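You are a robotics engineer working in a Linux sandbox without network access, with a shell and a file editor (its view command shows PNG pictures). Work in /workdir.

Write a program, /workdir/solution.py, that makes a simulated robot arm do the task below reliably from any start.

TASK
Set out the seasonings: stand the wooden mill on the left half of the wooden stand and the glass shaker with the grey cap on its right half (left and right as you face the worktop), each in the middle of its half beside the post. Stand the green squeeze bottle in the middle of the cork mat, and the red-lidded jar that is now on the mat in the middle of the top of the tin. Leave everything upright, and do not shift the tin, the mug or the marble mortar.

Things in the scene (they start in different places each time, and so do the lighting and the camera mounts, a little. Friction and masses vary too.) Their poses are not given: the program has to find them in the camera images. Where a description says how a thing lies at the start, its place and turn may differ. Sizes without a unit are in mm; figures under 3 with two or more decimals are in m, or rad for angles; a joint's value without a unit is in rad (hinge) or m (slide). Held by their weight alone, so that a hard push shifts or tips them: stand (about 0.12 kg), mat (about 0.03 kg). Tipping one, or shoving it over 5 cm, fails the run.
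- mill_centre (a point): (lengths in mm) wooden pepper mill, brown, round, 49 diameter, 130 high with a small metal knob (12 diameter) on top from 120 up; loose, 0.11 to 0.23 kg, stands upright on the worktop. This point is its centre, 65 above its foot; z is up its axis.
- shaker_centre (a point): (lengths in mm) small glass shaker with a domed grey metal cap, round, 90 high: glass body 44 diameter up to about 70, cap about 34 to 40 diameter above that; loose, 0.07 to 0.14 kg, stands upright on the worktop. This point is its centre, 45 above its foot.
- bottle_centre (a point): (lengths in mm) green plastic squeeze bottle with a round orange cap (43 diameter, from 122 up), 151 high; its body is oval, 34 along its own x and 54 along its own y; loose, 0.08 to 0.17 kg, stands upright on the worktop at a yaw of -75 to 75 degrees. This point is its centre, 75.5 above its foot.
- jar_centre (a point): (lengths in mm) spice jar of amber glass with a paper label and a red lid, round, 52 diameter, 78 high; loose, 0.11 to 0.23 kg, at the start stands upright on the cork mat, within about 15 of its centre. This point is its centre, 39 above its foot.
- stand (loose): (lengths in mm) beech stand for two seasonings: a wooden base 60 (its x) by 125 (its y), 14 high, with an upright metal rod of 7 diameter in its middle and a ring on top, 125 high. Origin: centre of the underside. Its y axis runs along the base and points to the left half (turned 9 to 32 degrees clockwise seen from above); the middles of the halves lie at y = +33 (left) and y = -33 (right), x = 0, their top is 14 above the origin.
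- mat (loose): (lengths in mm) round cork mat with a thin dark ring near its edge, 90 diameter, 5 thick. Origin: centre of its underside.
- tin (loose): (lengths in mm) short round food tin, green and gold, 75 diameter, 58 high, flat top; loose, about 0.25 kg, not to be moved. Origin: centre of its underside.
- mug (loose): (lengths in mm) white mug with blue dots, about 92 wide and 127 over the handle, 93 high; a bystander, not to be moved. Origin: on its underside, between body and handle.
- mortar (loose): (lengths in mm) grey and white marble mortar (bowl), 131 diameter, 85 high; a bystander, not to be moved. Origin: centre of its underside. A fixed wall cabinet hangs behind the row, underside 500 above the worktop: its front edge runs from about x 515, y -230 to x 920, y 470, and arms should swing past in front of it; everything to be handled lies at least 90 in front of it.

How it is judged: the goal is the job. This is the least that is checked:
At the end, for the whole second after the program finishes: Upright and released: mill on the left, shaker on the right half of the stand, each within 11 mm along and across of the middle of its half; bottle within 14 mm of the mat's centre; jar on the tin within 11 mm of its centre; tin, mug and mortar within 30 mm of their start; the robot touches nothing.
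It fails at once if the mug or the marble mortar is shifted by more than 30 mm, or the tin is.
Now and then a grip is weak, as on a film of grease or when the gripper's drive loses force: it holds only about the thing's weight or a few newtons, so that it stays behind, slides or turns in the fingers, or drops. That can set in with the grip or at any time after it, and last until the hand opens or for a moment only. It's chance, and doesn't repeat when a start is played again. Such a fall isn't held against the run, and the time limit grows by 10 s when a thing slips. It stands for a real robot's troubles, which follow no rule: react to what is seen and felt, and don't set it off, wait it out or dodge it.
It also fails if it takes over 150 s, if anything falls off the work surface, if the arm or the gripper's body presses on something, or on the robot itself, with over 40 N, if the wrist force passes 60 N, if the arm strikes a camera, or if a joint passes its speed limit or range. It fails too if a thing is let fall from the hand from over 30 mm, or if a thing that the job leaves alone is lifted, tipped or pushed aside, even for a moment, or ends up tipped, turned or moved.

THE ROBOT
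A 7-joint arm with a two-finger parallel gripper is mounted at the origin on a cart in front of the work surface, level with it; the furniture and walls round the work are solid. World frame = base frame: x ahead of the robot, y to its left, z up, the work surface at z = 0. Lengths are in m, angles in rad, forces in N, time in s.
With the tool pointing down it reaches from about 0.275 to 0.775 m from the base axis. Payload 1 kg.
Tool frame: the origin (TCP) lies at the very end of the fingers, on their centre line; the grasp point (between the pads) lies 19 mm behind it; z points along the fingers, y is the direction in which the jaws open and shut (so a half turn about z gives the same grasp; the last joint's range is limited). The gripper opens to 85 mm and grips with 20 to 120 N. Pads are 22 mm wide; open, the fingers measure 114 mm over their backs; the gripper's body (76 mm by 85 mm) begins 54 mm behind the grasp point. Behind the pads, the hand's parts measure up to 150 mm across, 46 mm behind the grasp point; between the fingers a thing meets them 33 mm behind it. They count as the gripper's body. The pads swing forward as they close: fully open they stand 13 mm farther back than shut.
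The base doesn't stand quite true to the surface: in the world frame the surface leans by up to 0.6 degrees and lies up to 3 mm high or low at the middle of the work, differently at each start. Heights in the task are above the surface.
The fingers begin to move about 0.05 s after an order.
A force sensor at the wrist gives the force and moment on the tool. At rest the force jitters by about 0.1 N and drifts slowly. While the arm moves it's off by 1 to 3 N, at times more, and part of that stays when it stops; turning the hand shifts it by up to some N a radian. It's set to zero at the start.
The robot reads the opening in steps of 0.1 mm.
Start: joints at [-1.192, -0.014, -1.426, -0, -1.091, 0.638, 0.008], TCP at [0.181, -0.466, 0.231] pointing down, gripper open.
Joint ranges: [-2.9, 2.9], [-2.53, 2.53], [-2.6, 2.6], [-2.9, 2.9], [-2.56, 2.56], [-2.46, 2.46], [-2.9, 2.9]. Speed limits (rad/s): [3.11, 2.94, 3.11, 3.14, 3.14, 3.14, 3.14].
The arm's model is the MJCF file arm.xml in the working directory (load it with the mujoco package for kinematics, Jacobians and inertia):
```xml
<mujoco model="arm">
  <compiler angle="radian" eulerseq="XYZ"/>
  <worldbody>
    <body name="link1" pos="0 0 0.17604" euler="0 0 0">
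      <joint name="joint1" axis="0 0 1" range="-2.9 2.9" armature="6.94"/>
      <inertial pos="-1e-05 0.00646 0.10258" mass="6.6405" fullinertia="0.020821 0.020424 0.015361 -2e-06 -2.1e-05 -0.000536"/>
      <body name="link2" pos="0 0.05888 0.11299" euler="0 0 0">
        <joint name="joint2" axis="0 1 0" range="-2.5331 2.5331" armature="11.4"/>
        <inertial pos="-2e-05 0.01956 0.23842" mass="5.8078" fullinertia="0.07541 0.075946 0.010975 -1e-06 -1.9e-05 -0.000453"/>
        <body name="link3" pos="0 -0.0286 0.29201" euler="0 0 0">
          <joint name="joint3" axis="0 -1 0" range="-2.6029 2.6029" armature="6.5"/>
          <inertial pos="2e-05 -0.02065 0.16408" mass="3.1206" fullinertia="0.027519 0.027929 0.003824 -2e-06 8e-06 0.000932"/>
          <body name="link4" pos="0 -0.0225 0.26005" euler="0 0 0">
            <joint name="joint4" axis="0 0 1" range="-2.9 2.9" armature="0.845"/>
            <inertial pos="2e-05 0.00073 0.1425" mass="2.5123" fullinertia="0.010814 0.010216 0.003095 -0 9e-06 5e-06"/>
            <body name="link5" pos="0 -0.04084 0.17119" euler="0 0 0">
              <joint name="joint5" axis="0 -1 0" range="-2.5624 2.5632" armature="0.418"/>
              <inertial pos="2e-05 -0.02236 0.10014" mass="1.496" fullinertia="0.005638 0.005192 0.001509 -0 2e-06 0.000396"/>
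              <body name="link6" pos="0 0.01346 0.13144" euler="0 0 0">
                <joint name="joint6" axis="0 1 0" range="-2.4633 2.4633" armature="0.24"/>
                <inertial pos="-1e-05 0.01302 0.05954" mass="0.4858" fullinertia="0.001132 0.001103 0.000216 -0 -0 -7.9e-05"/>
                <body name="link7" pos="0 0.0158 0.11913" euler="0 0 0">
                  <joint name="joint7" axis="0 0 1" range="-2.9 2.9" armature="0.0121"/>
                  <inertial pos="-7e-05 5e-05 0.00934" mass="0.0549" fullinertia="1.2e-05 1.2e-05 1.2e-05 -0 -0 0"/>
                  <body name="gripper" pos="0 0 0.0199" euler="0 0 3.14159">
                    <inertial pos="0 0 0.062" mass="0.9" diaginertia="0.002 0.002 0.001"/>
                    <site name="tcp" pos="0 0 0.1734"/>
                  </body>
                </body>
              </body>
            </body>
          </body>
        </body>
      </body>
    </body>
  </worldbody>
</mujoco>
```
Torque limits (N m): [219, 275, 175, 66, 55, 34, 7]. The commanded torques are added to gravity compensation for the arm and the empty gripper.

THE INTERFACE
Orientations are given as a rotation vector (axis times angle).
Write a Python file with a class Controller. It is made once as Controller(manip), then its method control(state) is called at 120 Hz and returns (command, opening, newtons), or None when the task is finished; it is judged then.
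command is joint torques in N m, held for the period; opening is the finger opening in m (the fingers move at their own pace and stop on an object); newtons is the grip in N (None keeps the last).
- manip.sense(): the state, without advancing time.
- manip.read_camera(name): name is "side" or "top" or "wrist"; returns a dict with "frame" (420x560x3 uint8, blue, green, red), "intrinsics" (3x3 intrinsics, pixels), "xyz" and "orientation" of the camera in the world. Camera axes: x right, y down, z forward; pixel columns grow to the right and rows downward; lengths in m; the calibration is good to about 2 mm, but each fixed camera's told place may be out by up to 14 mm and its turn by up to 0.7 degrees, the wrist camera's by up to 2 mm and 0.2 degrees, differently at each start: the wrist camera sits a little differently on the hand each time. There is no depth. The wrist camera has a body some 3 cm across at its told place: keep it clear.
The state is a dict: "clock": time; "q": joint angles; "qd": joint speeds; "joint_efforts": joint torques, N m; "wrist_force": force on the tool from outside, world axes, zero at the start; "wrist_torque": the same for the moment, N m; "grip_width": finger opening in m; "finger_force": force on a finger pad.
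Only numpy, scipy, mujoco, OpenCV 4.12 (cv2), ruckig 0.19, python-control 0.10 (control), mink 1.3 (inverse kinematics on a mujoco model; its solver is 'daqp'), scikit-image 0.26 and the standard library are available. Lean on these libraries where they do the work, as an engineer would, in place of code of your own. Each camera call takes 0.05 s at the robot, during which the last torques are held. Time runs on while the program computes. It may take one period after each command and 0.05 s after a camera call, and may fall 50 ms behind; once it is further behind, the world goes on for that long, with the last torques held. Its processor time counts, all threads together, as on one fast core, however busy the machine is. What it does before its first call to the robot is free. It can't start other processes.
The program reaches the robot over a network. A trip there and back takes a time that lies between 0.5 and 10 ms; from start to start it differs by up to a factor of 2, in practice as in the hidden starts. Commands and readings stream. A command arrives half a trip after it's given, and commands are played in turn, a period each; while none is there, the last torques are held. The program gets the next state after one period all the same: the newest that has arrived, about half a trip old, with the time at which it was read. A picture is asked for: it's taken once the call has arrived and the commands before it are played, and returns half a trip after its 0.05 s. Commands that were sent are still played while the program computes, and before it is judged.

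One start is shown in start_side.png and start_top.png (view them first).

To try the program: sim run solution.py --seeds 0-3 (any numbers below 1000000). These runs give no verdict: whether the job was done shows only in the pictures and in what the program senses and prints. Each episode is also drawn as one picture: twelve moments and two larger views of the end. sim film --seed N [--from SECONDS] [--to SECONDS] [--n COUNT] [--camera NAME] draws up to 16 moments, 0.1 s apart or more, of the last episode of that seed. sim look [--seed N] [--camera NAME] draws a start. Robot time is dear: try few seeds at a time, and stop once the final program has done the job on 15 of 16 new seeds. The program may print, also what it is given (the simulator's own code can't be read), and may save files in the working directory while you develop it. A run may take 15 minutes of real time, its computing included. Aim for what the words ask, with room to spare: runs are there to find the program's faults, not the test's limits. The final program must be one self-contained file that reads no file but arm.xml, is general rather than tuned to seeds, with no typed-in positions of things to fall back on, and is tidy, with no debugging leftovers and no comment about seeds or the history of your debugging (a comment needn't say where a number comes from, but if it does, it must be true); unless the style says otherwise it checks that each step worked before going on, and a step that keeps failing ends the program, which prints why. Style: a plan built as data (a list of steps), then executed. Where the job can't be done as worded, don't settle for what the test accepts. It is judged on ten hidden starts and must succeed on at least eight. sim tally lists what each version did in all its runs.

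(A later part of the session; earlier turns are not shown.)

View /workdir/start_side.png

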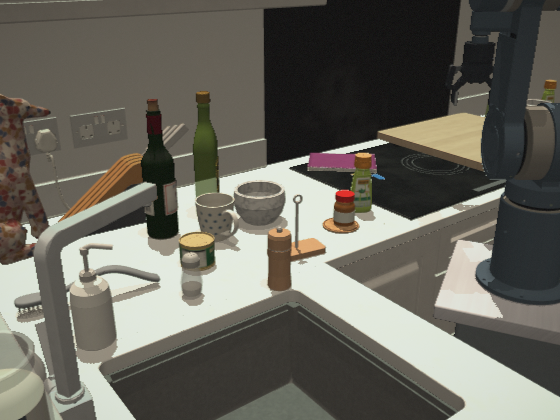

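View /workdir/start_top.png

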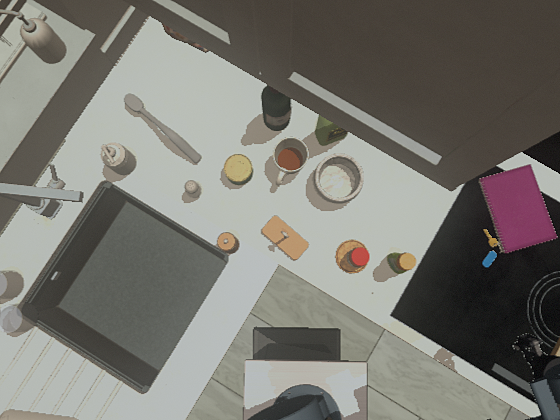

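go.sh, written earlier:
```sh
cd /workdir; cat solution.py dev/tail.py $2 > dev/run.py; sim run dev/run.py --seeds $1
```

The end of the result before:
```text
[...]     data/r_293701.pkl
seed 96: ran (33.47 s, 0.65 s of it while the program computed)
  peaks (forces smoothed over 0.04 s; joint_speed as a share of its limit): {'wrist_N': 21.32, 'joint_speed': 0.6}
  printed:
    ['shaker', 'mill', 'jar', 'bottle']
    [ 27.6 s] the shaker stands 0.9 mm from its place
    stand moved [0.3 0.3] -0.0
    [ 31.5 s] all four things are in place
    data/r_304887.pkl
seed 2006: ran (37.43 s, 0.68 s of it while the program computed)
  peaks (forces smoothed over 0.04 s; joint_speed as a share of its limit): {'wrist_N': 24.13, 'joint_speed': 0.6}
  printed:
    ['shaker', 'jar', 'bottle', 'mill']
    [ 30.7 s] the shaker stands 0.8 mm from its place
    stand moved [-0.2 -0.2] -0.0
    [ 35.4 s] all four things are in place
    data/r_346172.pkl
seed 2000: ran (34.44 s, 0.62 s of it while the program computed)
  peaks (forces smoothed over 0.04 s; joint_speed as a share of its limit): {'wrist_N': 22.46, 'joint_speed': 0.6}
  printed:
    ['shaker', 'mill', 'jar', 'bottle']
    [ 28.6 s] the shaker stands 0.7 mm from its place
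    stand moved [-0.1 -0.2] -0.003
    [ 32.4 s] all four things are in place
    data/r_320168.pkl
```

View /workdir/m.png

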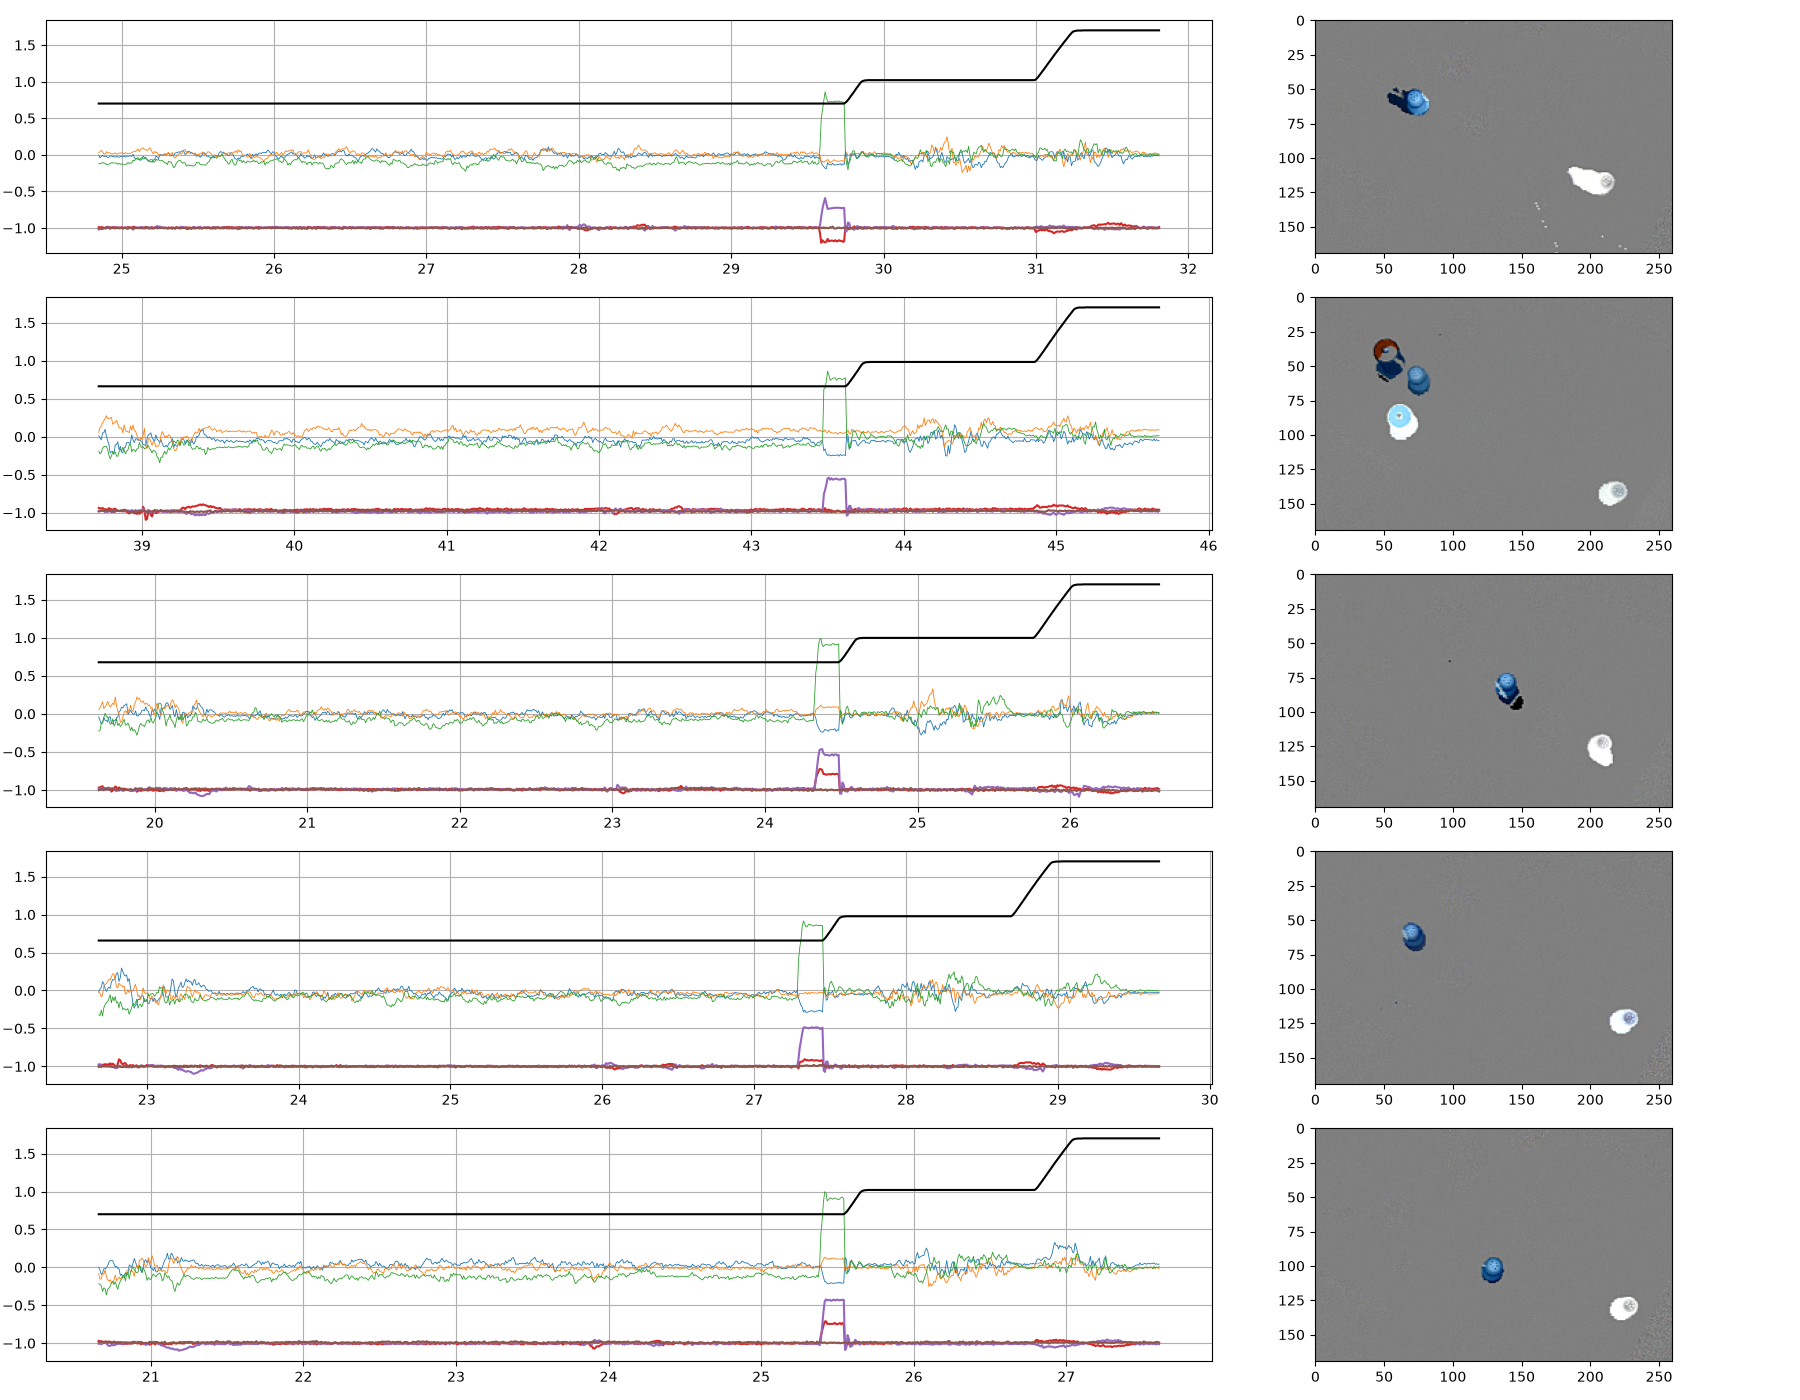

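```bash
cd /workdir; awk 'length>120' solution.py; md5sum solution.py; sim run solution.py --seeds 3000-3007 > f3.txt; cat > dev/sum.py <<'E'
import sys,re
for b in re.split(r'(?m)^(?=seed \d+: )',open(sys.argv[1]).read())[1:]:
    L=b.splitlines();print(L[0],L[1].split(': ',2)[-1] if 0 else L[1][-45:],re.findall(r'the (\w{3})\w* stands ([\d.]+)',b))
    for l in L[3:]:
        if not re.search(r'\] the \w+ stands|drawn| run$',l):print(l)
E
python dev/sum.py f3.txt
```

```text
76d45ee42c5d6a28dc14c1b8d56e0115  solution.py
seed 3000: ran (83.64 s, 0.69 s of it while the program computed) imit): {'wrist_N': 26.05, 'joint_speed': 0.6} [('sha', '1.2'), ('mil', '1.3'), ('jar', '0.2'), ('bot', '1.1'), ('jar', '0.2'), ('mil', '1.4'), ('sha', '0.6')]
    [ 82.3 s] all four things are in place
seed 3001: ran (82.43 s, 0.65 s of it while the program computed) mit): {'wrist_N': 29.17, 'joint_speed': 0.61} [('sha', '3.3'), ('mil', '1.5'), ('jar', '0.3'), ('bot', '1.1'), ('jar', '0.3'), ('mil', '1.6'), ('sha', '1.3')]
    [ 81.1 s] all four things are in place
seed 3002: ran (78.91 s, 0.68 s of it while the program computed) mit): {'wrist_N': 29.46, 'joint_speed': 0.61} [('jar', '0.6'), ('bot', '0.7'), ('sha', '0.8'), ('mil', '0.4'), ('sha', '0.2'), ('bot', '0.7'), ('jar', '0.3')]
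    [ 77.6 s] all four things are in place
seed 3003: ran (85.12 s, 0.71 s of it while the program computed) mit): {'wrist_N': 29.06, 'joint_speed': 0.61} [('jar', '0.4'), ('bot', '0.8'), ('sha', '0.7'), ('mil', '0.3'), ('sha', '0.2'), ('bot', '0.8'), ('jar', '0.4')]
    [ 83.8 s] all four things are in place
seed 3004: ran (89.42 s, 0.68 s of it while the program computed) imit): {'wrist_N': 22.59, 'joint_speed': 0.6} [('jar', '0.2'), ('sha', '0.5'), ('bot', '1.6'), ('mil', '0.3'), ('bot', '1.7'), ('sha', '1.0'), ('jar', '0.3')]
    [ 88.1 s] all four things are in place
seed 3005: ran (95.67 s, 0.76 s of it while the program computed) mit): {'wrist_N': 26.85, 'joint_speed': 0.61} [('sha', '1.3'), ('jar', '0.4'), ('bot', '1.4'), ('mil', '1.2'), ('bot', '1.5'), ('jar', '0.4'), ('sha', '1.2')]
    [ 20.8 s] put shaker: the grip on the shaker went weak, so it was set down
    [ 94.4 s] all four things are in place
seed 3006: ran (82.24 s, 0.76 s of it while the program computed) imit): {'wrist_N': 28.63, 'joint_speed': 0.6} [('mil', '1.2'), ('sha', '2.1'), ('jar', '0.3'), ('bot', '0.6'), ('jar', '0.3'), ('sha', '2.3'), ('mil', '1.0')]
    [ 80.9 s] all four things are in place
seed 3007: ran (116.42 s, 1.03 s of it while the program computed) mit): {'wrist_N': 24.76, 'joint_speed': 0.61} [('jar', '0.4'), ('bot', '0.4'), ('sha', '0.7'), ('mil', '2.0'), ('sha', '0.6'), ('bot', '0.4'), ('jar', '0.3')]
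    [ 11.2 s] survey worktop: the wrist camera doesn't show the shaker
    [ 49.6 s] put bottle: the grip on the bottle went weak, so it was set down
    [115.1 s] all four things are in place
```

```bash
cd /workdir; cat > dev/surv.py <<'E'

_D=Controller
class Controller(_D):
    def run(s):
        s.home=s.arm.pose()
        yield from s.execute(PREPARATION[:1])
E
bash dev/go.sh 3007 dev/surv.py > out.txt; bash dev/go.sh 3001 dev/short.py >> out.txt; cat out.txt; F=$(grep -o 'data/r_.*pkl' out.txt); python dev/sh.py $F; python dev/plot.py $(echo $F | cut -d' ' -f2) 15 32; python - $F <<'E'
import sys,pickle,numpy as np,cv2
pics,meas,L,said=pickle.load(open(sys.argv[2],'rb'))
for n,g,sp,r,i in meas:
    if n in('shaker','stand') and r:print(n,np.round(r[0]*1e3,1),round(r[1],3))
pics=pickle.load(open(sys.argv[1],'rb'))[0];cv2.imwrite('m3.png',np.hstack([p['frame'] for p in pics[:3]]))
E
```

View /workdir/m2.png

View /workdir/m3.png

View /workdir/m.png

```text
seed 3007: ran (22.54 s, 0.86 s of it while the program computed)
  peaks (forces smoothed over 0.04 s; joint_speed as a share of its limit): {'wrist_N': 0.87, 'joint_speed': 0.61}
  printed:
    [ 11.3 s] survey worktop: the wrist camera doesn't show the shaker
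    data/r_332851.pkl
seed 3007 drawn, picture: /workdir/pics/film_54_3007.png
1 run
seed 3001: ran (36.99 s, 0.65 s of it while the program computed)
  peaks (forces smoothed over 0.04 s; joint_speed as a share of its limit): {'wrist_N': 21.5, 'joint_speed': 0.61}
  printed:
    ['shaker', 'jar', 'mill', 'bottle']
    [ 30.8 s] the shaker stands 0.8 mm from its place
    stand moved [-0.  0.] 0.0
    [ 35.0 s] all four things are in place
    data/r_314116.pkl
seed 3001 drawn, picture: /workdir/pics/film_55_3001.png
1 run
0.045 [ 199.3 -301.7] None None 0.19690219
0.045 [ 199.3 -301.7] None None 0.279011
0.045 [ 287.3 -223.7] None None 0.2853375
0.045 [ 287.3 -223.7] None None 0.27853993
0.045 [225.3 -57.7] None None 0.2936488
0.045 [225.3 -57.7] None None 0.14772941
0.045 [ 241.3 -229.7] None None 0.23356575
0.045 [ 241.3 -229.7] None None 0.2554855
0.045 [446.2 178.4] [444.2 180.7] [444.2 180.7] 0.93209183
0.045 [ 439.3 -195.7] [ 439.1 -194.2] [ 439.1 -194.2] 0.9325323
0.07 [ 440.7 -194.1] [ 440.  -194.6] [ 439.6 -193.1] 0.94238126
0.007 [ 440.  -194.6] [ 440.1 -194. ] [ 439.6 -192.5] 0.91169524
0.07 [570.4 168.3] [570.9 168.9] [570.5 170.5] 0.83926487
0.007 [570.9 168.9] [571.3 169.5] [571. 171.] 0.8597876
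shaker [ 439.1 -194.2] 1.091
stand [586.5 195.9] 1.008
stand [588.  196.2] 1.006
shaker [ 440.  -194.6] 1.176
shaker [ 440.1 -194. ] 1.21
shaker [570.9 168.9] 0.034
shaker [571.3 169.5] 0.066
stand [588.1 196. ] 1.008
```

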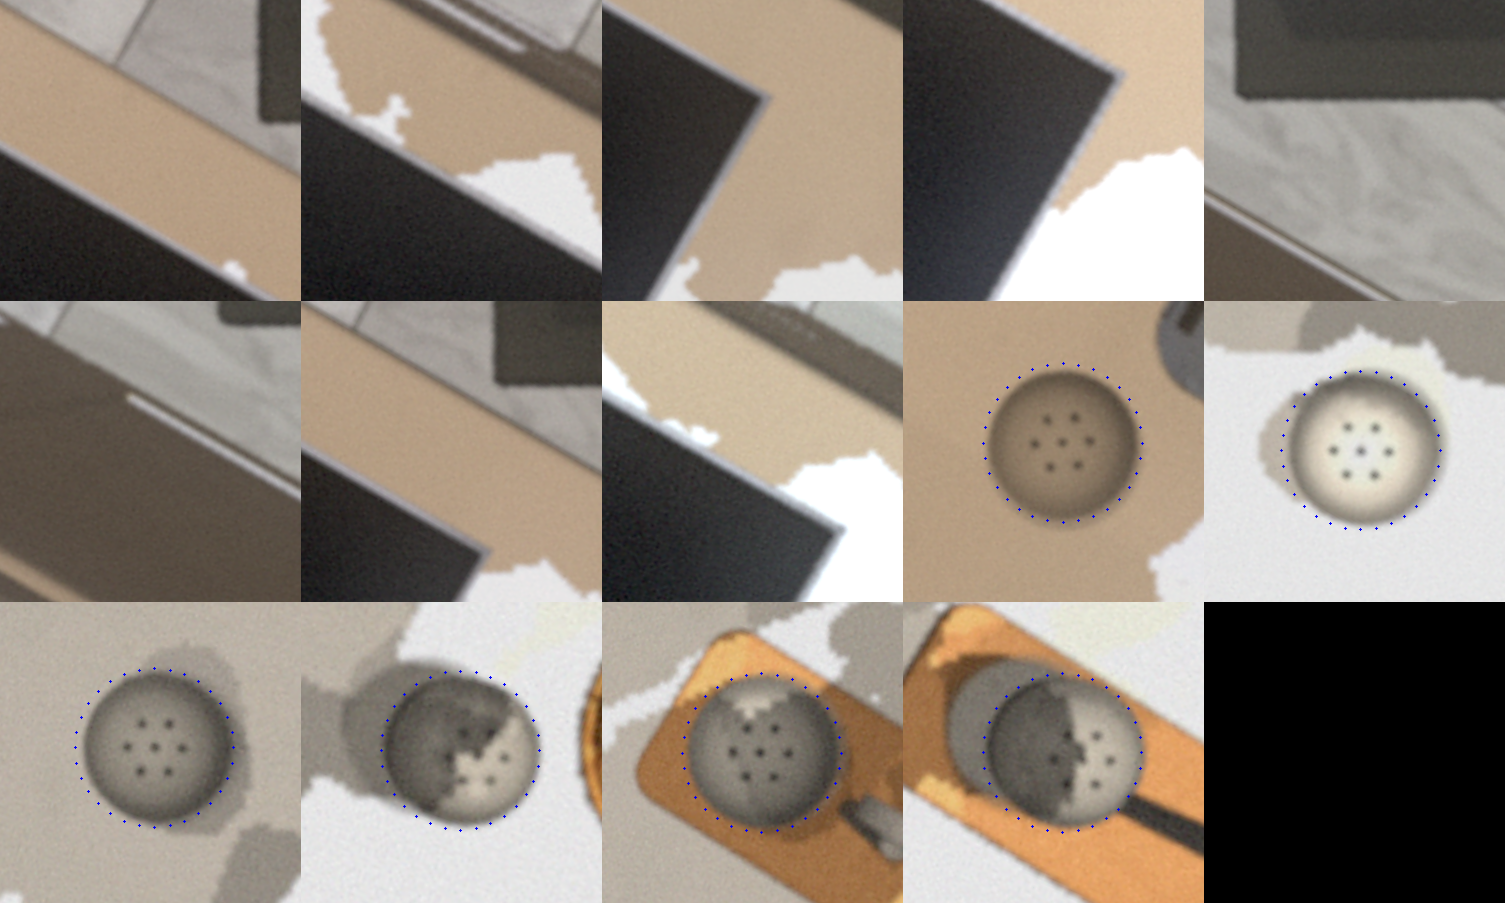

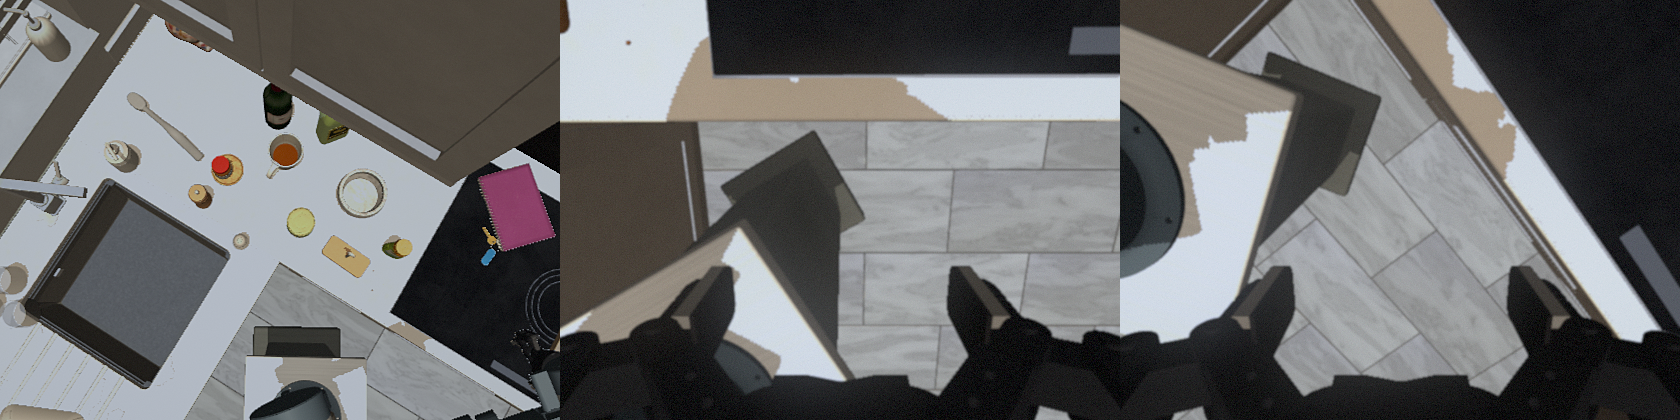

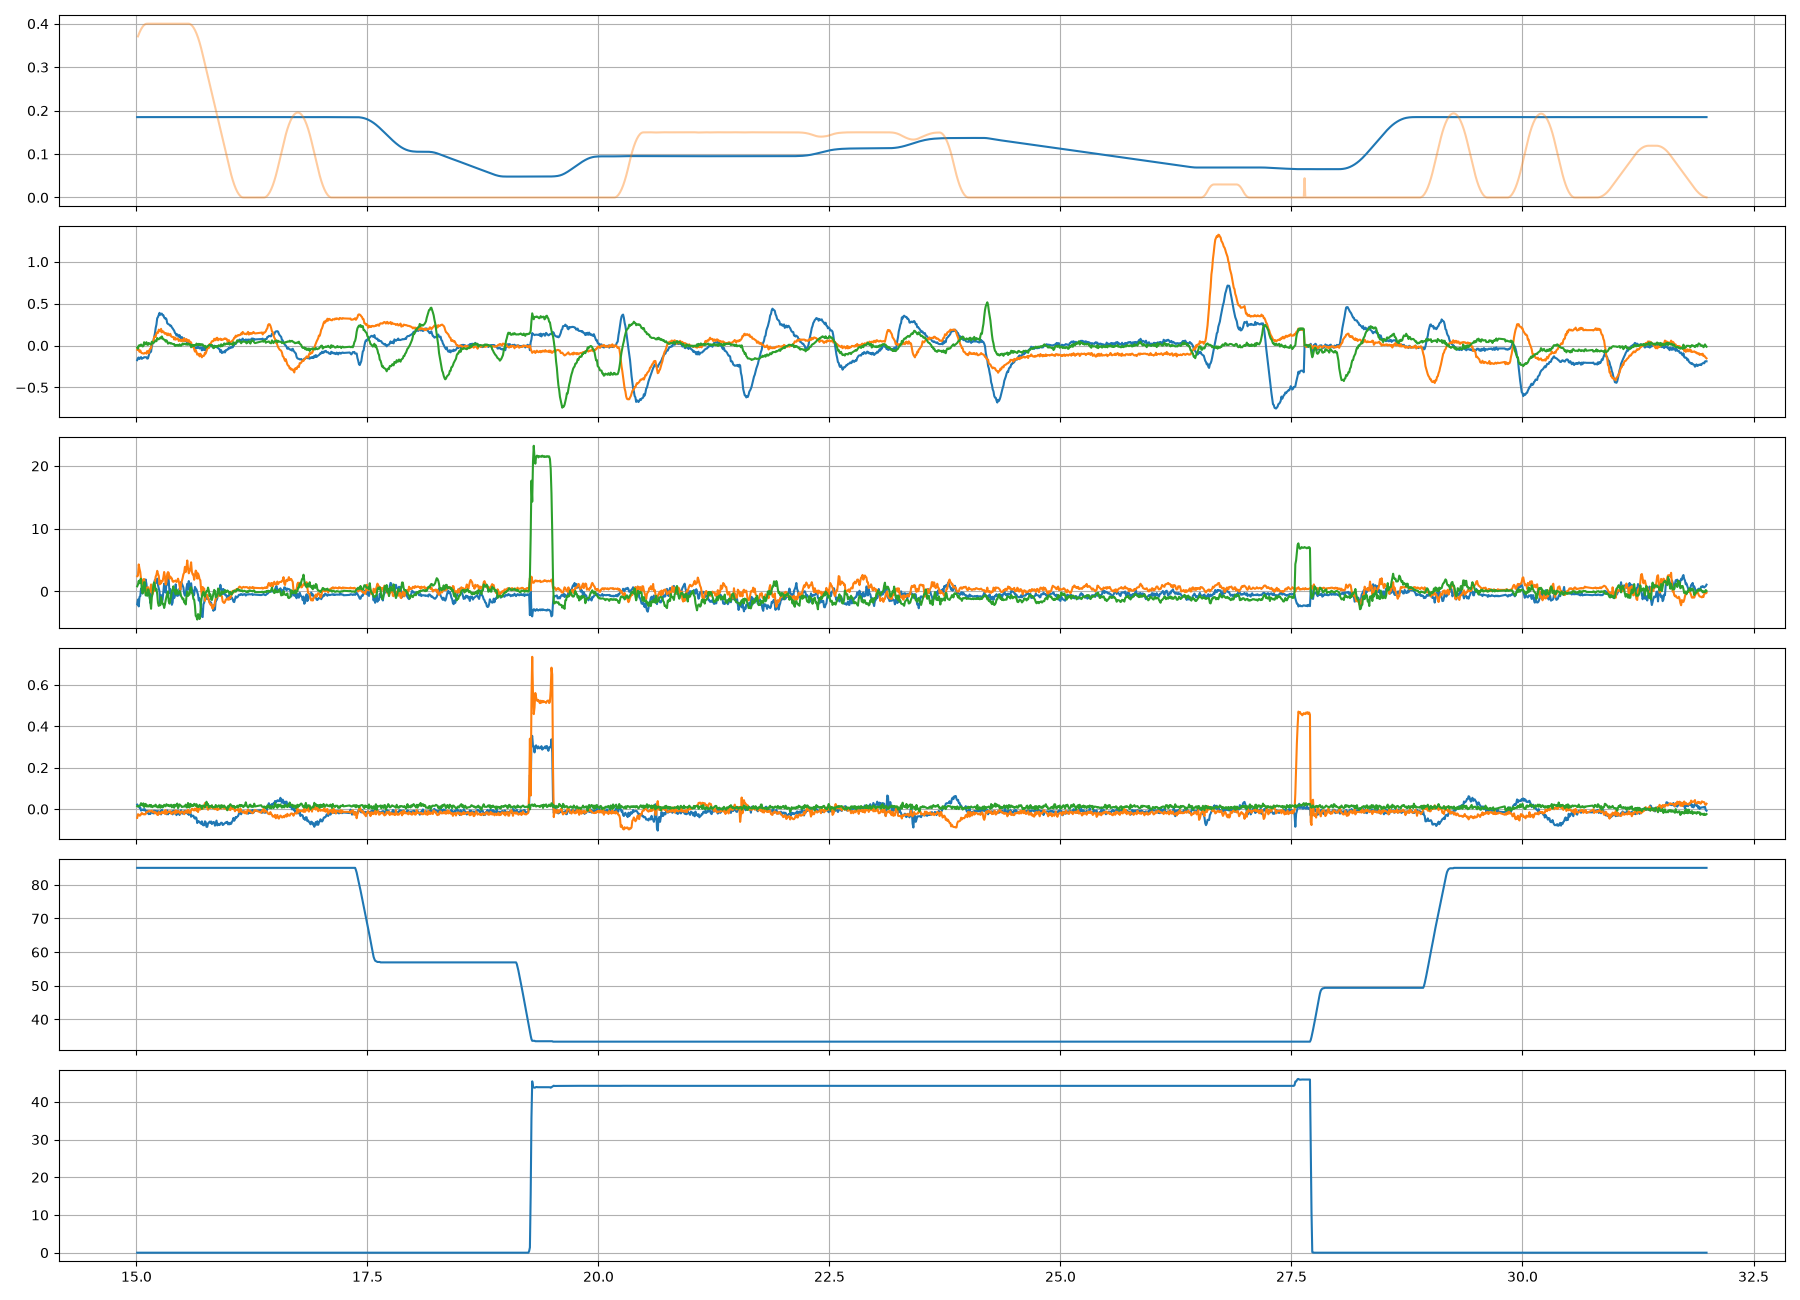

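```bash
cd /workdir; cp data/scenes.pkl data/scenes0.pkl; cat > dev/c7.py <<'E'
import sys,pickle;sys.path.insert(0,'.')
from solution import *
pics=pickle.load(open('data/r_332851.pkl','rb'))[0]
for p in pics:
  if p['name']=='top':
    v=View(p);sc={}
    for n in SEARCH_ORDER:
        c=candidates(v,n,sc,4);sc[n]=c[0]
        if n in('mill','bottle','shaker'):print(n,[(x.xy.round(2),round(float(match(v,SHAPES[n],grid(x.xy,.04,.002),0,[0])[0][20,20]),2)) for x in c])
E
python dev/c7.py; PYTHONPATH=dev python - <<'E'
from ed import *
rep('REACH = 0.775','REACH = (0.275, 0.775)')
rep('''    allowed = (depth(points) > near) & (depth(points) < far) & (np.linalg.norm(points, axis=-1) < REACH)
''','''    radius = np.linalg.norm(points, axis=-1)
    allowed = (depth(points) > near) & (depth(points) < far) & (radius > REACH[0] + CAMERA_OFFSET) & (radius < REACH[1])
''')
rep('ramp(saturation, 0.48, 0.32)','ramp(saturation, 0.58, 0.4)')
between('        rough, options = {}, {}','    def calibrate(','''        self.scene, rough, shifts = {}, {}, []
        for name in SEARCH_ORDER:
            for option in candidates(view, name, rough, 4):
                yield
                pose = replace(option, xy=option.xy + (np.median(shifts, 0) if shifts else 0),
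                               base=SHAPES["mat"].height if name == "jar" else 0.0)
                if name not in BYSTANDERS:
                    pose = yield from self.look(name, pose, SQUARE_YAW, 0.045)
                if pose:
                    self.scene[name], rough[name] = pose, option
                    shifts.append(pose.xy - option.xy)
                    break
            else:
                raise StepFailed(f"the cameras don't show the {name}")
        self.scene["mug"] = replace(self.scene["mug"], yaw=handle_heading(view, rough["mug"]))
        self.scene["mat"] = Pose(self.scene["jar"].xy)  # measured once the jar is off it

''')
save()
E
echo; python dev/c7.py; python dev/handle.py; python - <<'E'
import sys,pickle;sys.path.insert(0,'.')
from solution import *
A,B=[pickle.load(open(f'data/scenes{k}.pkl','rb')) for k in('0','')]
print([(k+1,n) for k in range(120) for n in SHAPES if np.linalg.norm(A[k][n].xy-B[k][n].xy)>.008], min(np.linalg.norm(s[n].xy) for s in A for n in s))
E
awk 'length>120' solution.py
```

```text
mill [(array([0.57, 0.29]), 0.87), (array([ 0.43, -0.22]), 0.44)]
bottle [(array([0.45, 0.17]), 0.83), (array([ 0.44, -0.22]), 0.83), (array([ 0.24, -0.22]), 0.35), (array([0.63, 0.45]), 0.34)]
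shaker [(array([ 0.2, -0.3]), 0.53), (array([ 0.29, -0.22]), 0.39), (array([ 0.23, -0.06]), 0.37), (array([ 0.24, -0.23]), 0.37)]
mill [(array([0.57, 0.29]), 0.87), (array([ 0.43, -0.22]), 0.44), (array([0.57, 0.27]), 0.34)]
bottle [(array([ 0.44, -0.22]), 0.82), (array([0.44, 0.17]), 0.82), (array([ 0.24, -0.22]), 0.35), (array([0.63, 0.45]), 0.34)]
shaker [(array([0.45, 0.18]), 0.79), (array([ 0.2, -0.3]), 0.53), (array([ 0.23, -0.06]), 0.38), (array([ 0.28, -0.22]), 0.38)]

mill [(array([0.57, 0.29]), 0.87), (array([ 0.43, -0.22]), 0.44)]
bottle [(array([0.45, 0.17]), 0.83), (array([ 0.44, -0.22]), 0.83), (array([0.63, 0.45]), 0.34), (array([0.62, 0.19]), 0.33)]
shaker [(array([ 0.2, -0.3]), 0.53), (array([ 0.45, -0.24]), 0.44), (array([ 0.29, -0.22]), 0.39), (array([0.68, 0.3 ]), 0.33)]
mill [(array([0.57, 0.29]), 0.87), (array([ 0.43, -0.22]), 0.44), (array([0.57, 0.27]), 0.34)]
bottle [(array([ 0.44, -0.22]), 0.82), (array([0.44, 0.17]), 0.82), (array([0.63, 0.45]), 0.34), (array([0.62, 0.19]), 0.33)]
shaker [(array([0.45, 0.18]), 0.79), (array([ 0.2, -0.3]), 0.53), (array([ 0.28, -0.22]), 0.38), (array([0.68, 0.3 ]), 0.34)]
[] 0.4052794174627212
```

```bash
cd /workdir; echo "        print({n:p.xy.round(3) for n,p in s.scene.items()})" >> dev/surv.py; bash dev/go.sh 3007 dev/surv.py; md5sum solution.py; sim run solution.py --seeds 4000-4007 > f4.txt; python dev/sum.py f4.txt
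```

```text
seed 3007: ran (15.77 s, 0.32 s of it while the program computed)
  peaks (forces smoothed over 0.04 s; joint_speed as a share of its limit): {'wrist_N': 0.93, 'joint_speed': 0.55}
  printed:
    {'jar': array([0.644, 0.238]), 'tin': array([0.502, 0.023]), 'stand': array([ 0.416, -0.101]), 'mortar': array([ 0.57 , -0.129]), 'mug': array([0.684, 0.067]), 'mill': array([0.561, 0.289]), 'bottle': array([ 0.434, -0.226]), 'shaker': array([0.444, 0.18 ]), 'mat': array([0.644, 0.238])}
    data/r_332851.pkl
seed 3007 drawn, picture: /workdir/pics/film_56_3007.png
1 run
3524449f0a35f5c90af7dddbedf4b421  solution.py
seed 4000: ran (90.14 s, 0.53 s of it while the program computed) mit): {'wrist_N': 25.79, 'joint_speed': 0.61} [('jar', '0.2'), ('sha', '1.7'), ('bot', '1.0'), ('mil', '1.0'), ('bot', '1.0'), ('sha', '1.9'), ('jar', '0.2')]
    [ 88.8 s] all four things are in place
seed 4001: ran (84.48 s, 0.54 s of it while the program computed) mit): {'wrist_N': 28.91, 'joint_speed': 0.61} [('sha', '1.3'), ('jar', '0.8'), ('bot', '0.2'), ('mil', '1.4'), ('bot', '0.2'), ('jar', '0.9'), ('sha', '1.2')]
    [ 83.2 s] all four things are in place
seed 4002: ran (82.11 s, 0.54 s of it while the program computed) imit): {'wrist_N': 28.4, 'joint_speed': 0.61} [('jar', '0.3'), ('bot', '0.1'), ('sha', '1.3'), ('mil', '1.3'), ('sha', '1.7'), ('bot', '0.1'), ('jar', '0.2')]
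    [ 80.8 s] all four things are in place
seed 4003: ran (80.85 s, 0.56 s of it while the program computed) imit): {'wrist_N': 28.8, 'joint_speed': 0.61} [('sha', '2.1'), ('mil', '1.7'), ('jar', '0.4'), ('bot', '0.4'), ('jar', '0.4'), ('mil', '1.8'), ('sha', '0.6')]
    [ 79.5 s] all four things are in place
seed 4004: ran (111.27 s, 0.62 s of it while the program computed) mit): {'wrist_N': 26.11, 'joint_speed': 0.61} [('sha', '2.1'), ('jar', '0.3'), ('mil', '2.0'), ('bot', '0.2'), ('mil', '1.8'), ('jar', '0.3'), ('sha', '2.1')]
    [ 60.7 s] put mill: the grip on the mill went weak, so it was set down
    [ 84.9 s] put bottle: the grip on the bottle went weak, so it was set down
    [110.0 s] all four things are in place
seed 4005: ran (91.21 s, 0.62 s of it while the program computed) mit): {'wrist_N': 23.43, 'joint_speed': 0.61} [('sha', '1.8'), ('mil', '0.7'), ('jar', '0.2'), ('bot', '0.5'), ('jar', '0.2'), ('mil', '0.7'), ('sha', '2.1')]
    [ 40.8 s] put mill: the grip on the mill went weak, so it was set down
    [ 89.9 s] all four things are in place
seed 4006: ran (75.88 s, 0.5 s of it while the program computed) mit): {'wrist_N': 28.07, 'joint_speed': 0.61} [('sha', '0.3'), ('jar', '0.4'), ('bot', '1.0'), ('mil', '1.1'), ('bot', '1.0'), ('jar', '0.4'), ('sha', '0.9')]
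    [ 74.6 s] all four things are in place
seed 4007: ran (76.86 s, 0.47 s of it while the program computed) mit): {'wrist_N': 30.17, 'joint_speed': 0.61} [('sha', '0.4'), ('jar', '0.6'), ('bot', '0.9'), ('mil', '1.2'), ('bot', '1.0'), ('jar', '0.6'), ('sha', '0.3')]
    [ 75.5 s] all four things are in place
```

```bash
cd /workdir; sim run solution.py --seeds 4008-4015 > f5.txt; python dev/sum.py f5.txt; python - <<'E'
import re,cv2,numpy as np
F=re.findall(r'/workdir/pics/\S+png',open('f4.txt').read()+open('f5.txt').read());o=[]
for f in F:
    im=cv2.imread(f);a=cv2.resize(im[510:630,970:1130],(400,300),interpolation=cv2.INTER_CUBIC);b=cv2.resize(im[675:,:600],(400,300),interpolation=cv2.INTER_AREA)
    cv2.putText(a,f[-8:-4],(5,20),0,.7,(0,255,255),2);o.append(np.hstack([a,b]))
for k,n in((0,'m.png'),(8,'m2.png')):cv2.imwrite(n,np.vstack([np.hstack(o[k+i:k+i+2]) for i in range(0,8,2)]))
E
```

View /workdir/m.png

View /workdir/m2.png

```text
seed 4008: ran (83.33 s, 0.47 s of it while the program computed) mit): {'wrist_N': 25.72, 'joint_speed': 0.61} [('sha', '3.1'), ('mil', '0.3'), ('jar', '0.2'), ('bot', '0.7'), ('jar', '0.7'), ('mil', '0.3'), ('sha', '1.4')]
    [ 82.0 s] all four things are in place
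seed 4009: ran (87.48 s, 0.51 s of it while the program computed) imit): {'wrist_N': 25.87, 'joint_speed': 0.6} [('jar', '0.3'), ('sha', '1.2'), ('bot', '1.1'), ('mil', '0.8'), ('bot', '1.1'), ('sha', '1.1'), ('jar', '0.3')]
    [ 86.2 s] all four things are in place
seed 4010: ran (80.44 s, 0.53 s of it while the program computed) imit): {'wrist_N': 29.5, 'joint_speed': 0.61} [('sha', '1.6'), ('mil', '1.2'), ('jar', '0.4'), ('bot', '1.4'), ('jar', '0.3'), ('mil', '1.2'), ('sha', '1.6')]
    [ 79.1 s] all four things are in place
seed 4011: ran (97.91 s, 0.58 s of it while the program computed) mit): {'wrist_N': 27.04, 'joint_speed': 0.61} [('sha', '1.2'), ('jar', '0.3'), ('bot', '0.8'), ('mil', '1.4'), ('bot', '0.8'), ('jar', '0.3'), ('sha', '1.3')]
    [ 44.3 s] put jar: the grip on the jar went weak, so it was set down
    [ 96.6 s] all four things are in place
seed 4012: ran (88.94 s, 0.57 s of it while the program computed) mit): {'wrist_N': 22.78, 'joint_speed': 0.61} [('jar', '0.2'), ('bot', '1.4'), ('sha', '0.7'), ('mil', '0.8'), ('sha', '0.5'), ('bot', '1.3'), ('jar', '0.1')]
    [ 33.1 s] put bottle: the grip on the bottle went weak, so it was set down
    [ 87.6 s] all four things are in place
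seed 4013: ran (83.21 s, 0.55 s of it while the program computed) mit): {'wrist_N': 24.91, 'joint_speed': 0.61} [('sha', '0.5'), ('jar', '1.0'), ('bot', '1.1'), ('mil', '0.3'), ('bot', '1.2'), ('jar', '0.9'), ('sha', '0.4')]
    [ 81.9 s] all four things are in place
seed 4014: ran (91.6 s, 0.6 s of it while the program computed) mit): {'wrist_N': 28.32, 'joint_speed': 0.61} [('sha', '1.3'), ('mil', '1.1'), ('jar', '0.6'), ('bot', '1.8'), ('jar', '0.7'), ('mil', '1.0'), ('sha', '1.1')]
    [ 21.9 s] put shaker: the grip on the shaker went weak, so it was set down
    [ 90.3 s] all four things are in place
seed 4015: ran (85.93 s, 0.56 s of it while the program computed) mit): {'wrist_N': 29.29, 'joint_speed': 0.61} [('mil', '0.2'), ('sha', '1.4'), ('jar', '0.4'), ('bot', '0.7'), ('jar', '0.4'), ('sha', '1.7'), ('mil', '0.9')]
    [ 52.1 s] put jar: the grip on the jar went weak, so it was set down
    [ 84.6 s] all four things are in place
```

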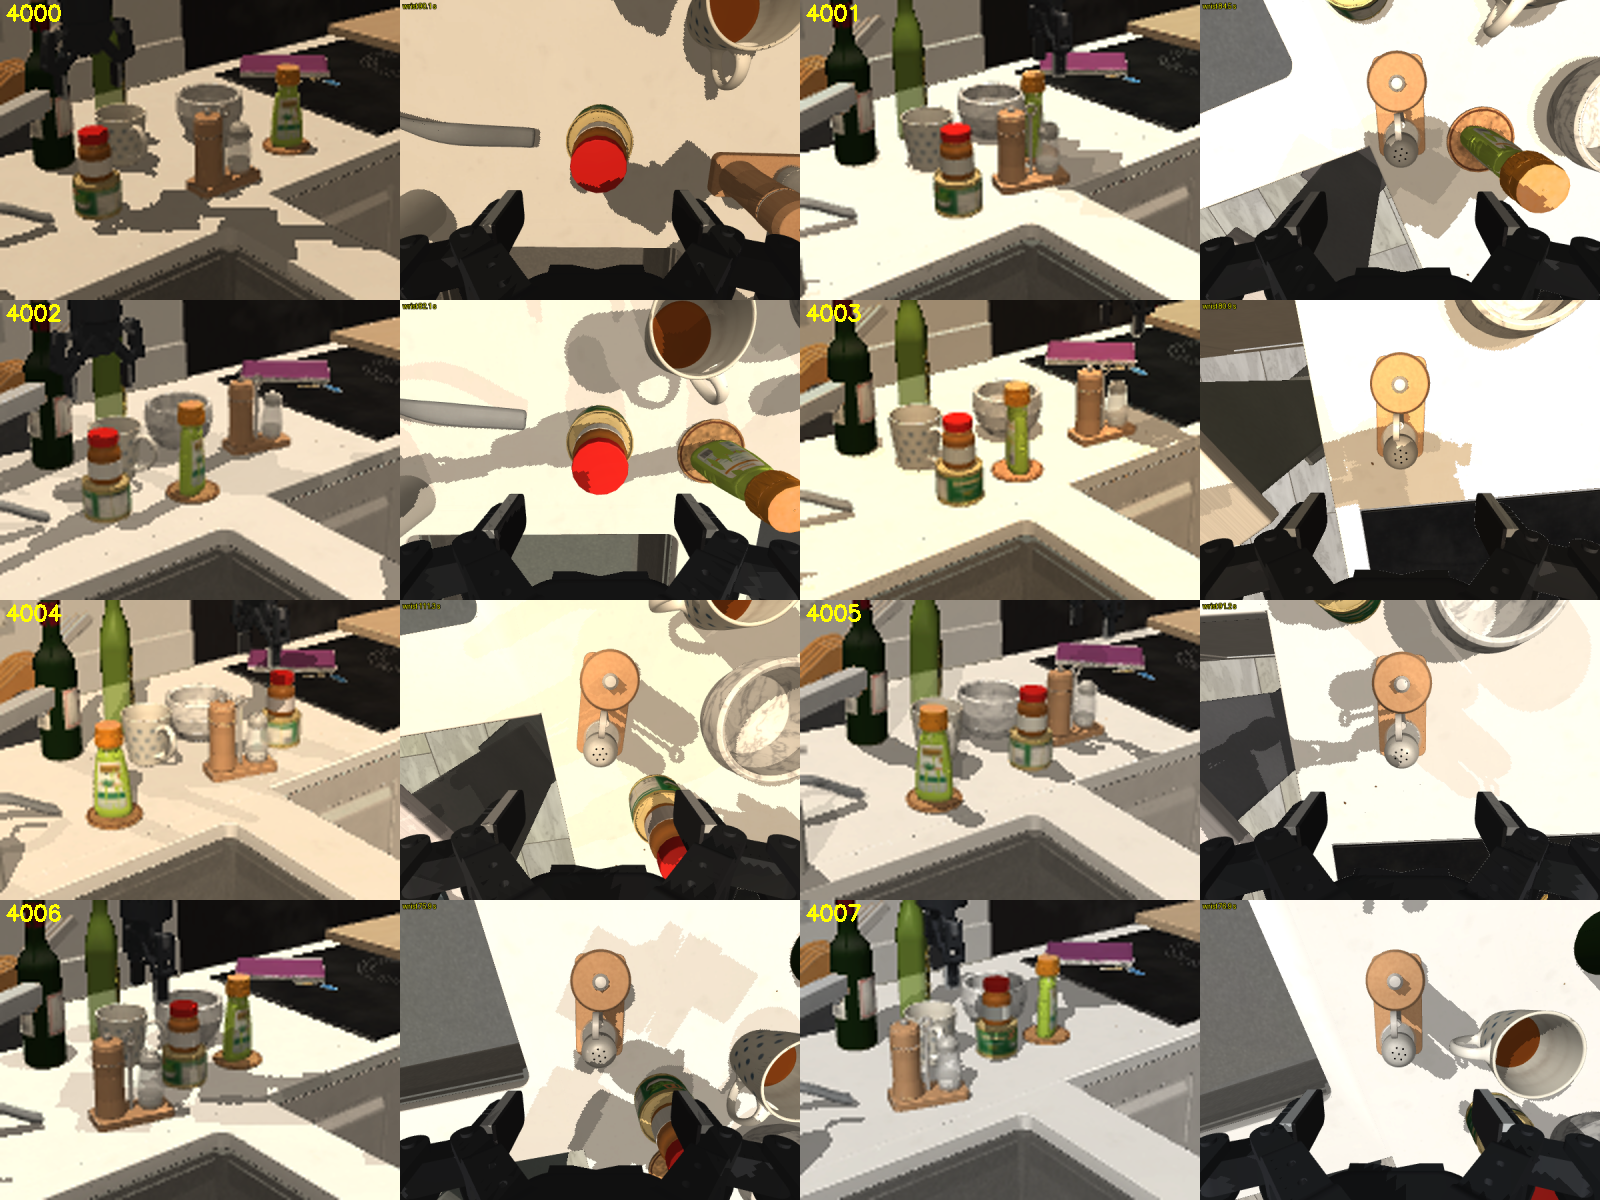

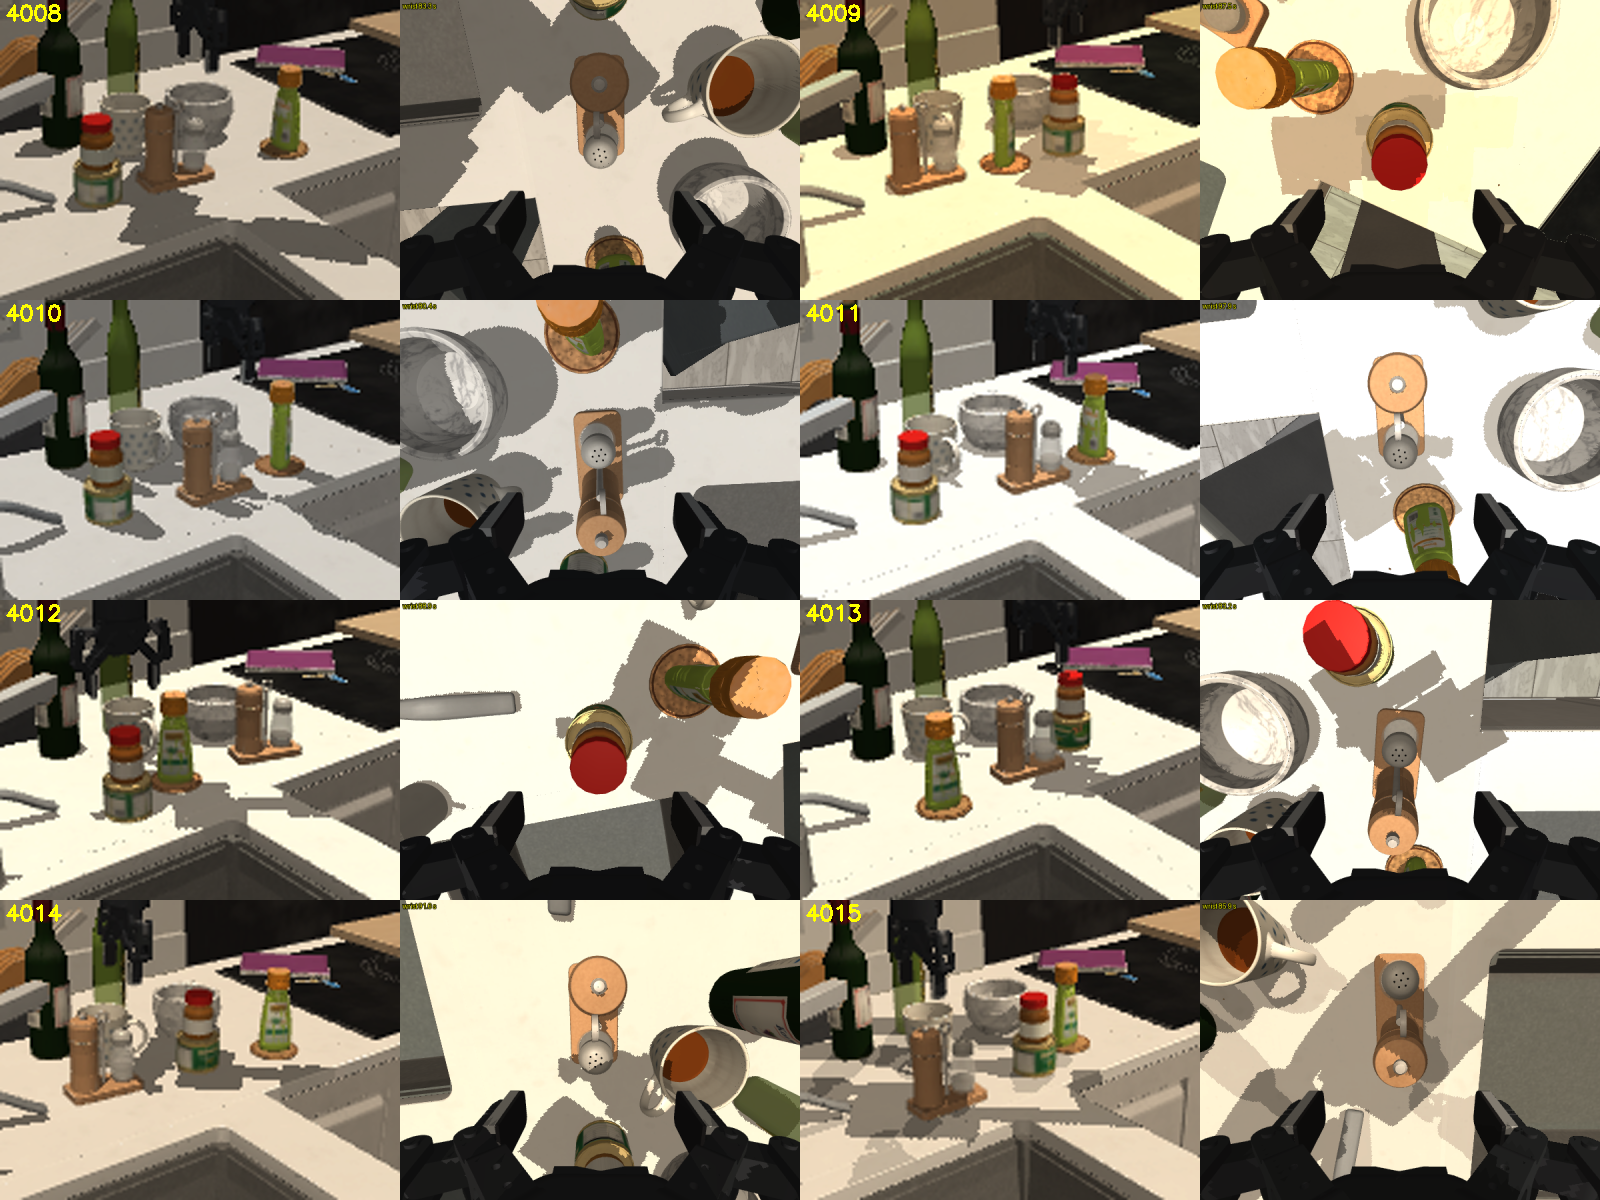

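```bash
cd /workdir; md5sum solution.py; sim tally | tail -30; grep -n -i "seed\|pickle\|open(\|debug" solution.py; wc -l solution.py; rm -f m.png m2.png m3.png out.txt; mv f?.txt dev/; ls
```

```text
3524449f0a35f5c90af7dddbedf4b421  solution.py
versions 1-6: 16 runs
version 7, dev/run.py: 1 runs, on seeds 13; peak wrist force 25 N, highest fall 0 mm, largest shift of a thing to be left alone 0 mm
version 8, dev/run.py: 2 runs, on seeds 14-15; peak wrist force 26 N, highest fall 494 mm, largest shift of a thing to be left alone 0 mm
version 9, solution.py: 8 runs, on seeds 1000-1007; peak wrist force 29 N, highest fall 0 mm, largest shift of a thing to be left alone 0 mm
version 10, dev/run.py: 2 runs, on seeds 1003,1006; peak wrist force 22 N, highest fall 5 mm, largest shift of a thing to be left alone 0 mm
version 11, solution.py: 9 runs, on seeds 1003,2000-2007; peak wrist force 29 N, highest fall 8 mm, largest shift of a thing to be left alone 0 mm
version 12, dev/run.py: 1 runs, on seeds 2000; peak wrist force 1 N, highest fall 0 mm, largest shift of a thing to be left alone 0 mm
version 13, dev/run.py: 1 runs, on seeds 2006; peak wrist force 28 N, highest fall 8 mm, largest shift of a thing to be left alone 0 mm
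version 14, dev/run.py: 6 runs, on seeds 71,74,96,2000,2006,3001; peak wrist force 24 N, highest fall 0 mm, largest shift of a thing to be left alone 0 mm
version 15, solution.py: 8 runs, on seeds 3000-3007; peak wrist force 30 N, highest fall 0 mm, largest shift of a thing to be left alone 0 mm
version 16, dev/run.py: 1 runs, on seeds 3007; peak wrist force 1 N, highest fall 0 mm, largest shift of a thing to be left alone 0 mm
version 17, dev/run.py: 1 runs, on seeds 3007; peak wrist force 1 N, highest fall 0 mm, largest shift of a thing to be left alone 0 mm
version 18, solution.py as it stands: 16 runs, on seeds 4000-4015; peak wrist force 30 N, highest fall 0 mm, largest shift of a thing to be left alone 0 mm
851 solution.py
arm.xml
data
dev
pics
solution.py
start_side.png
start_top.png
```

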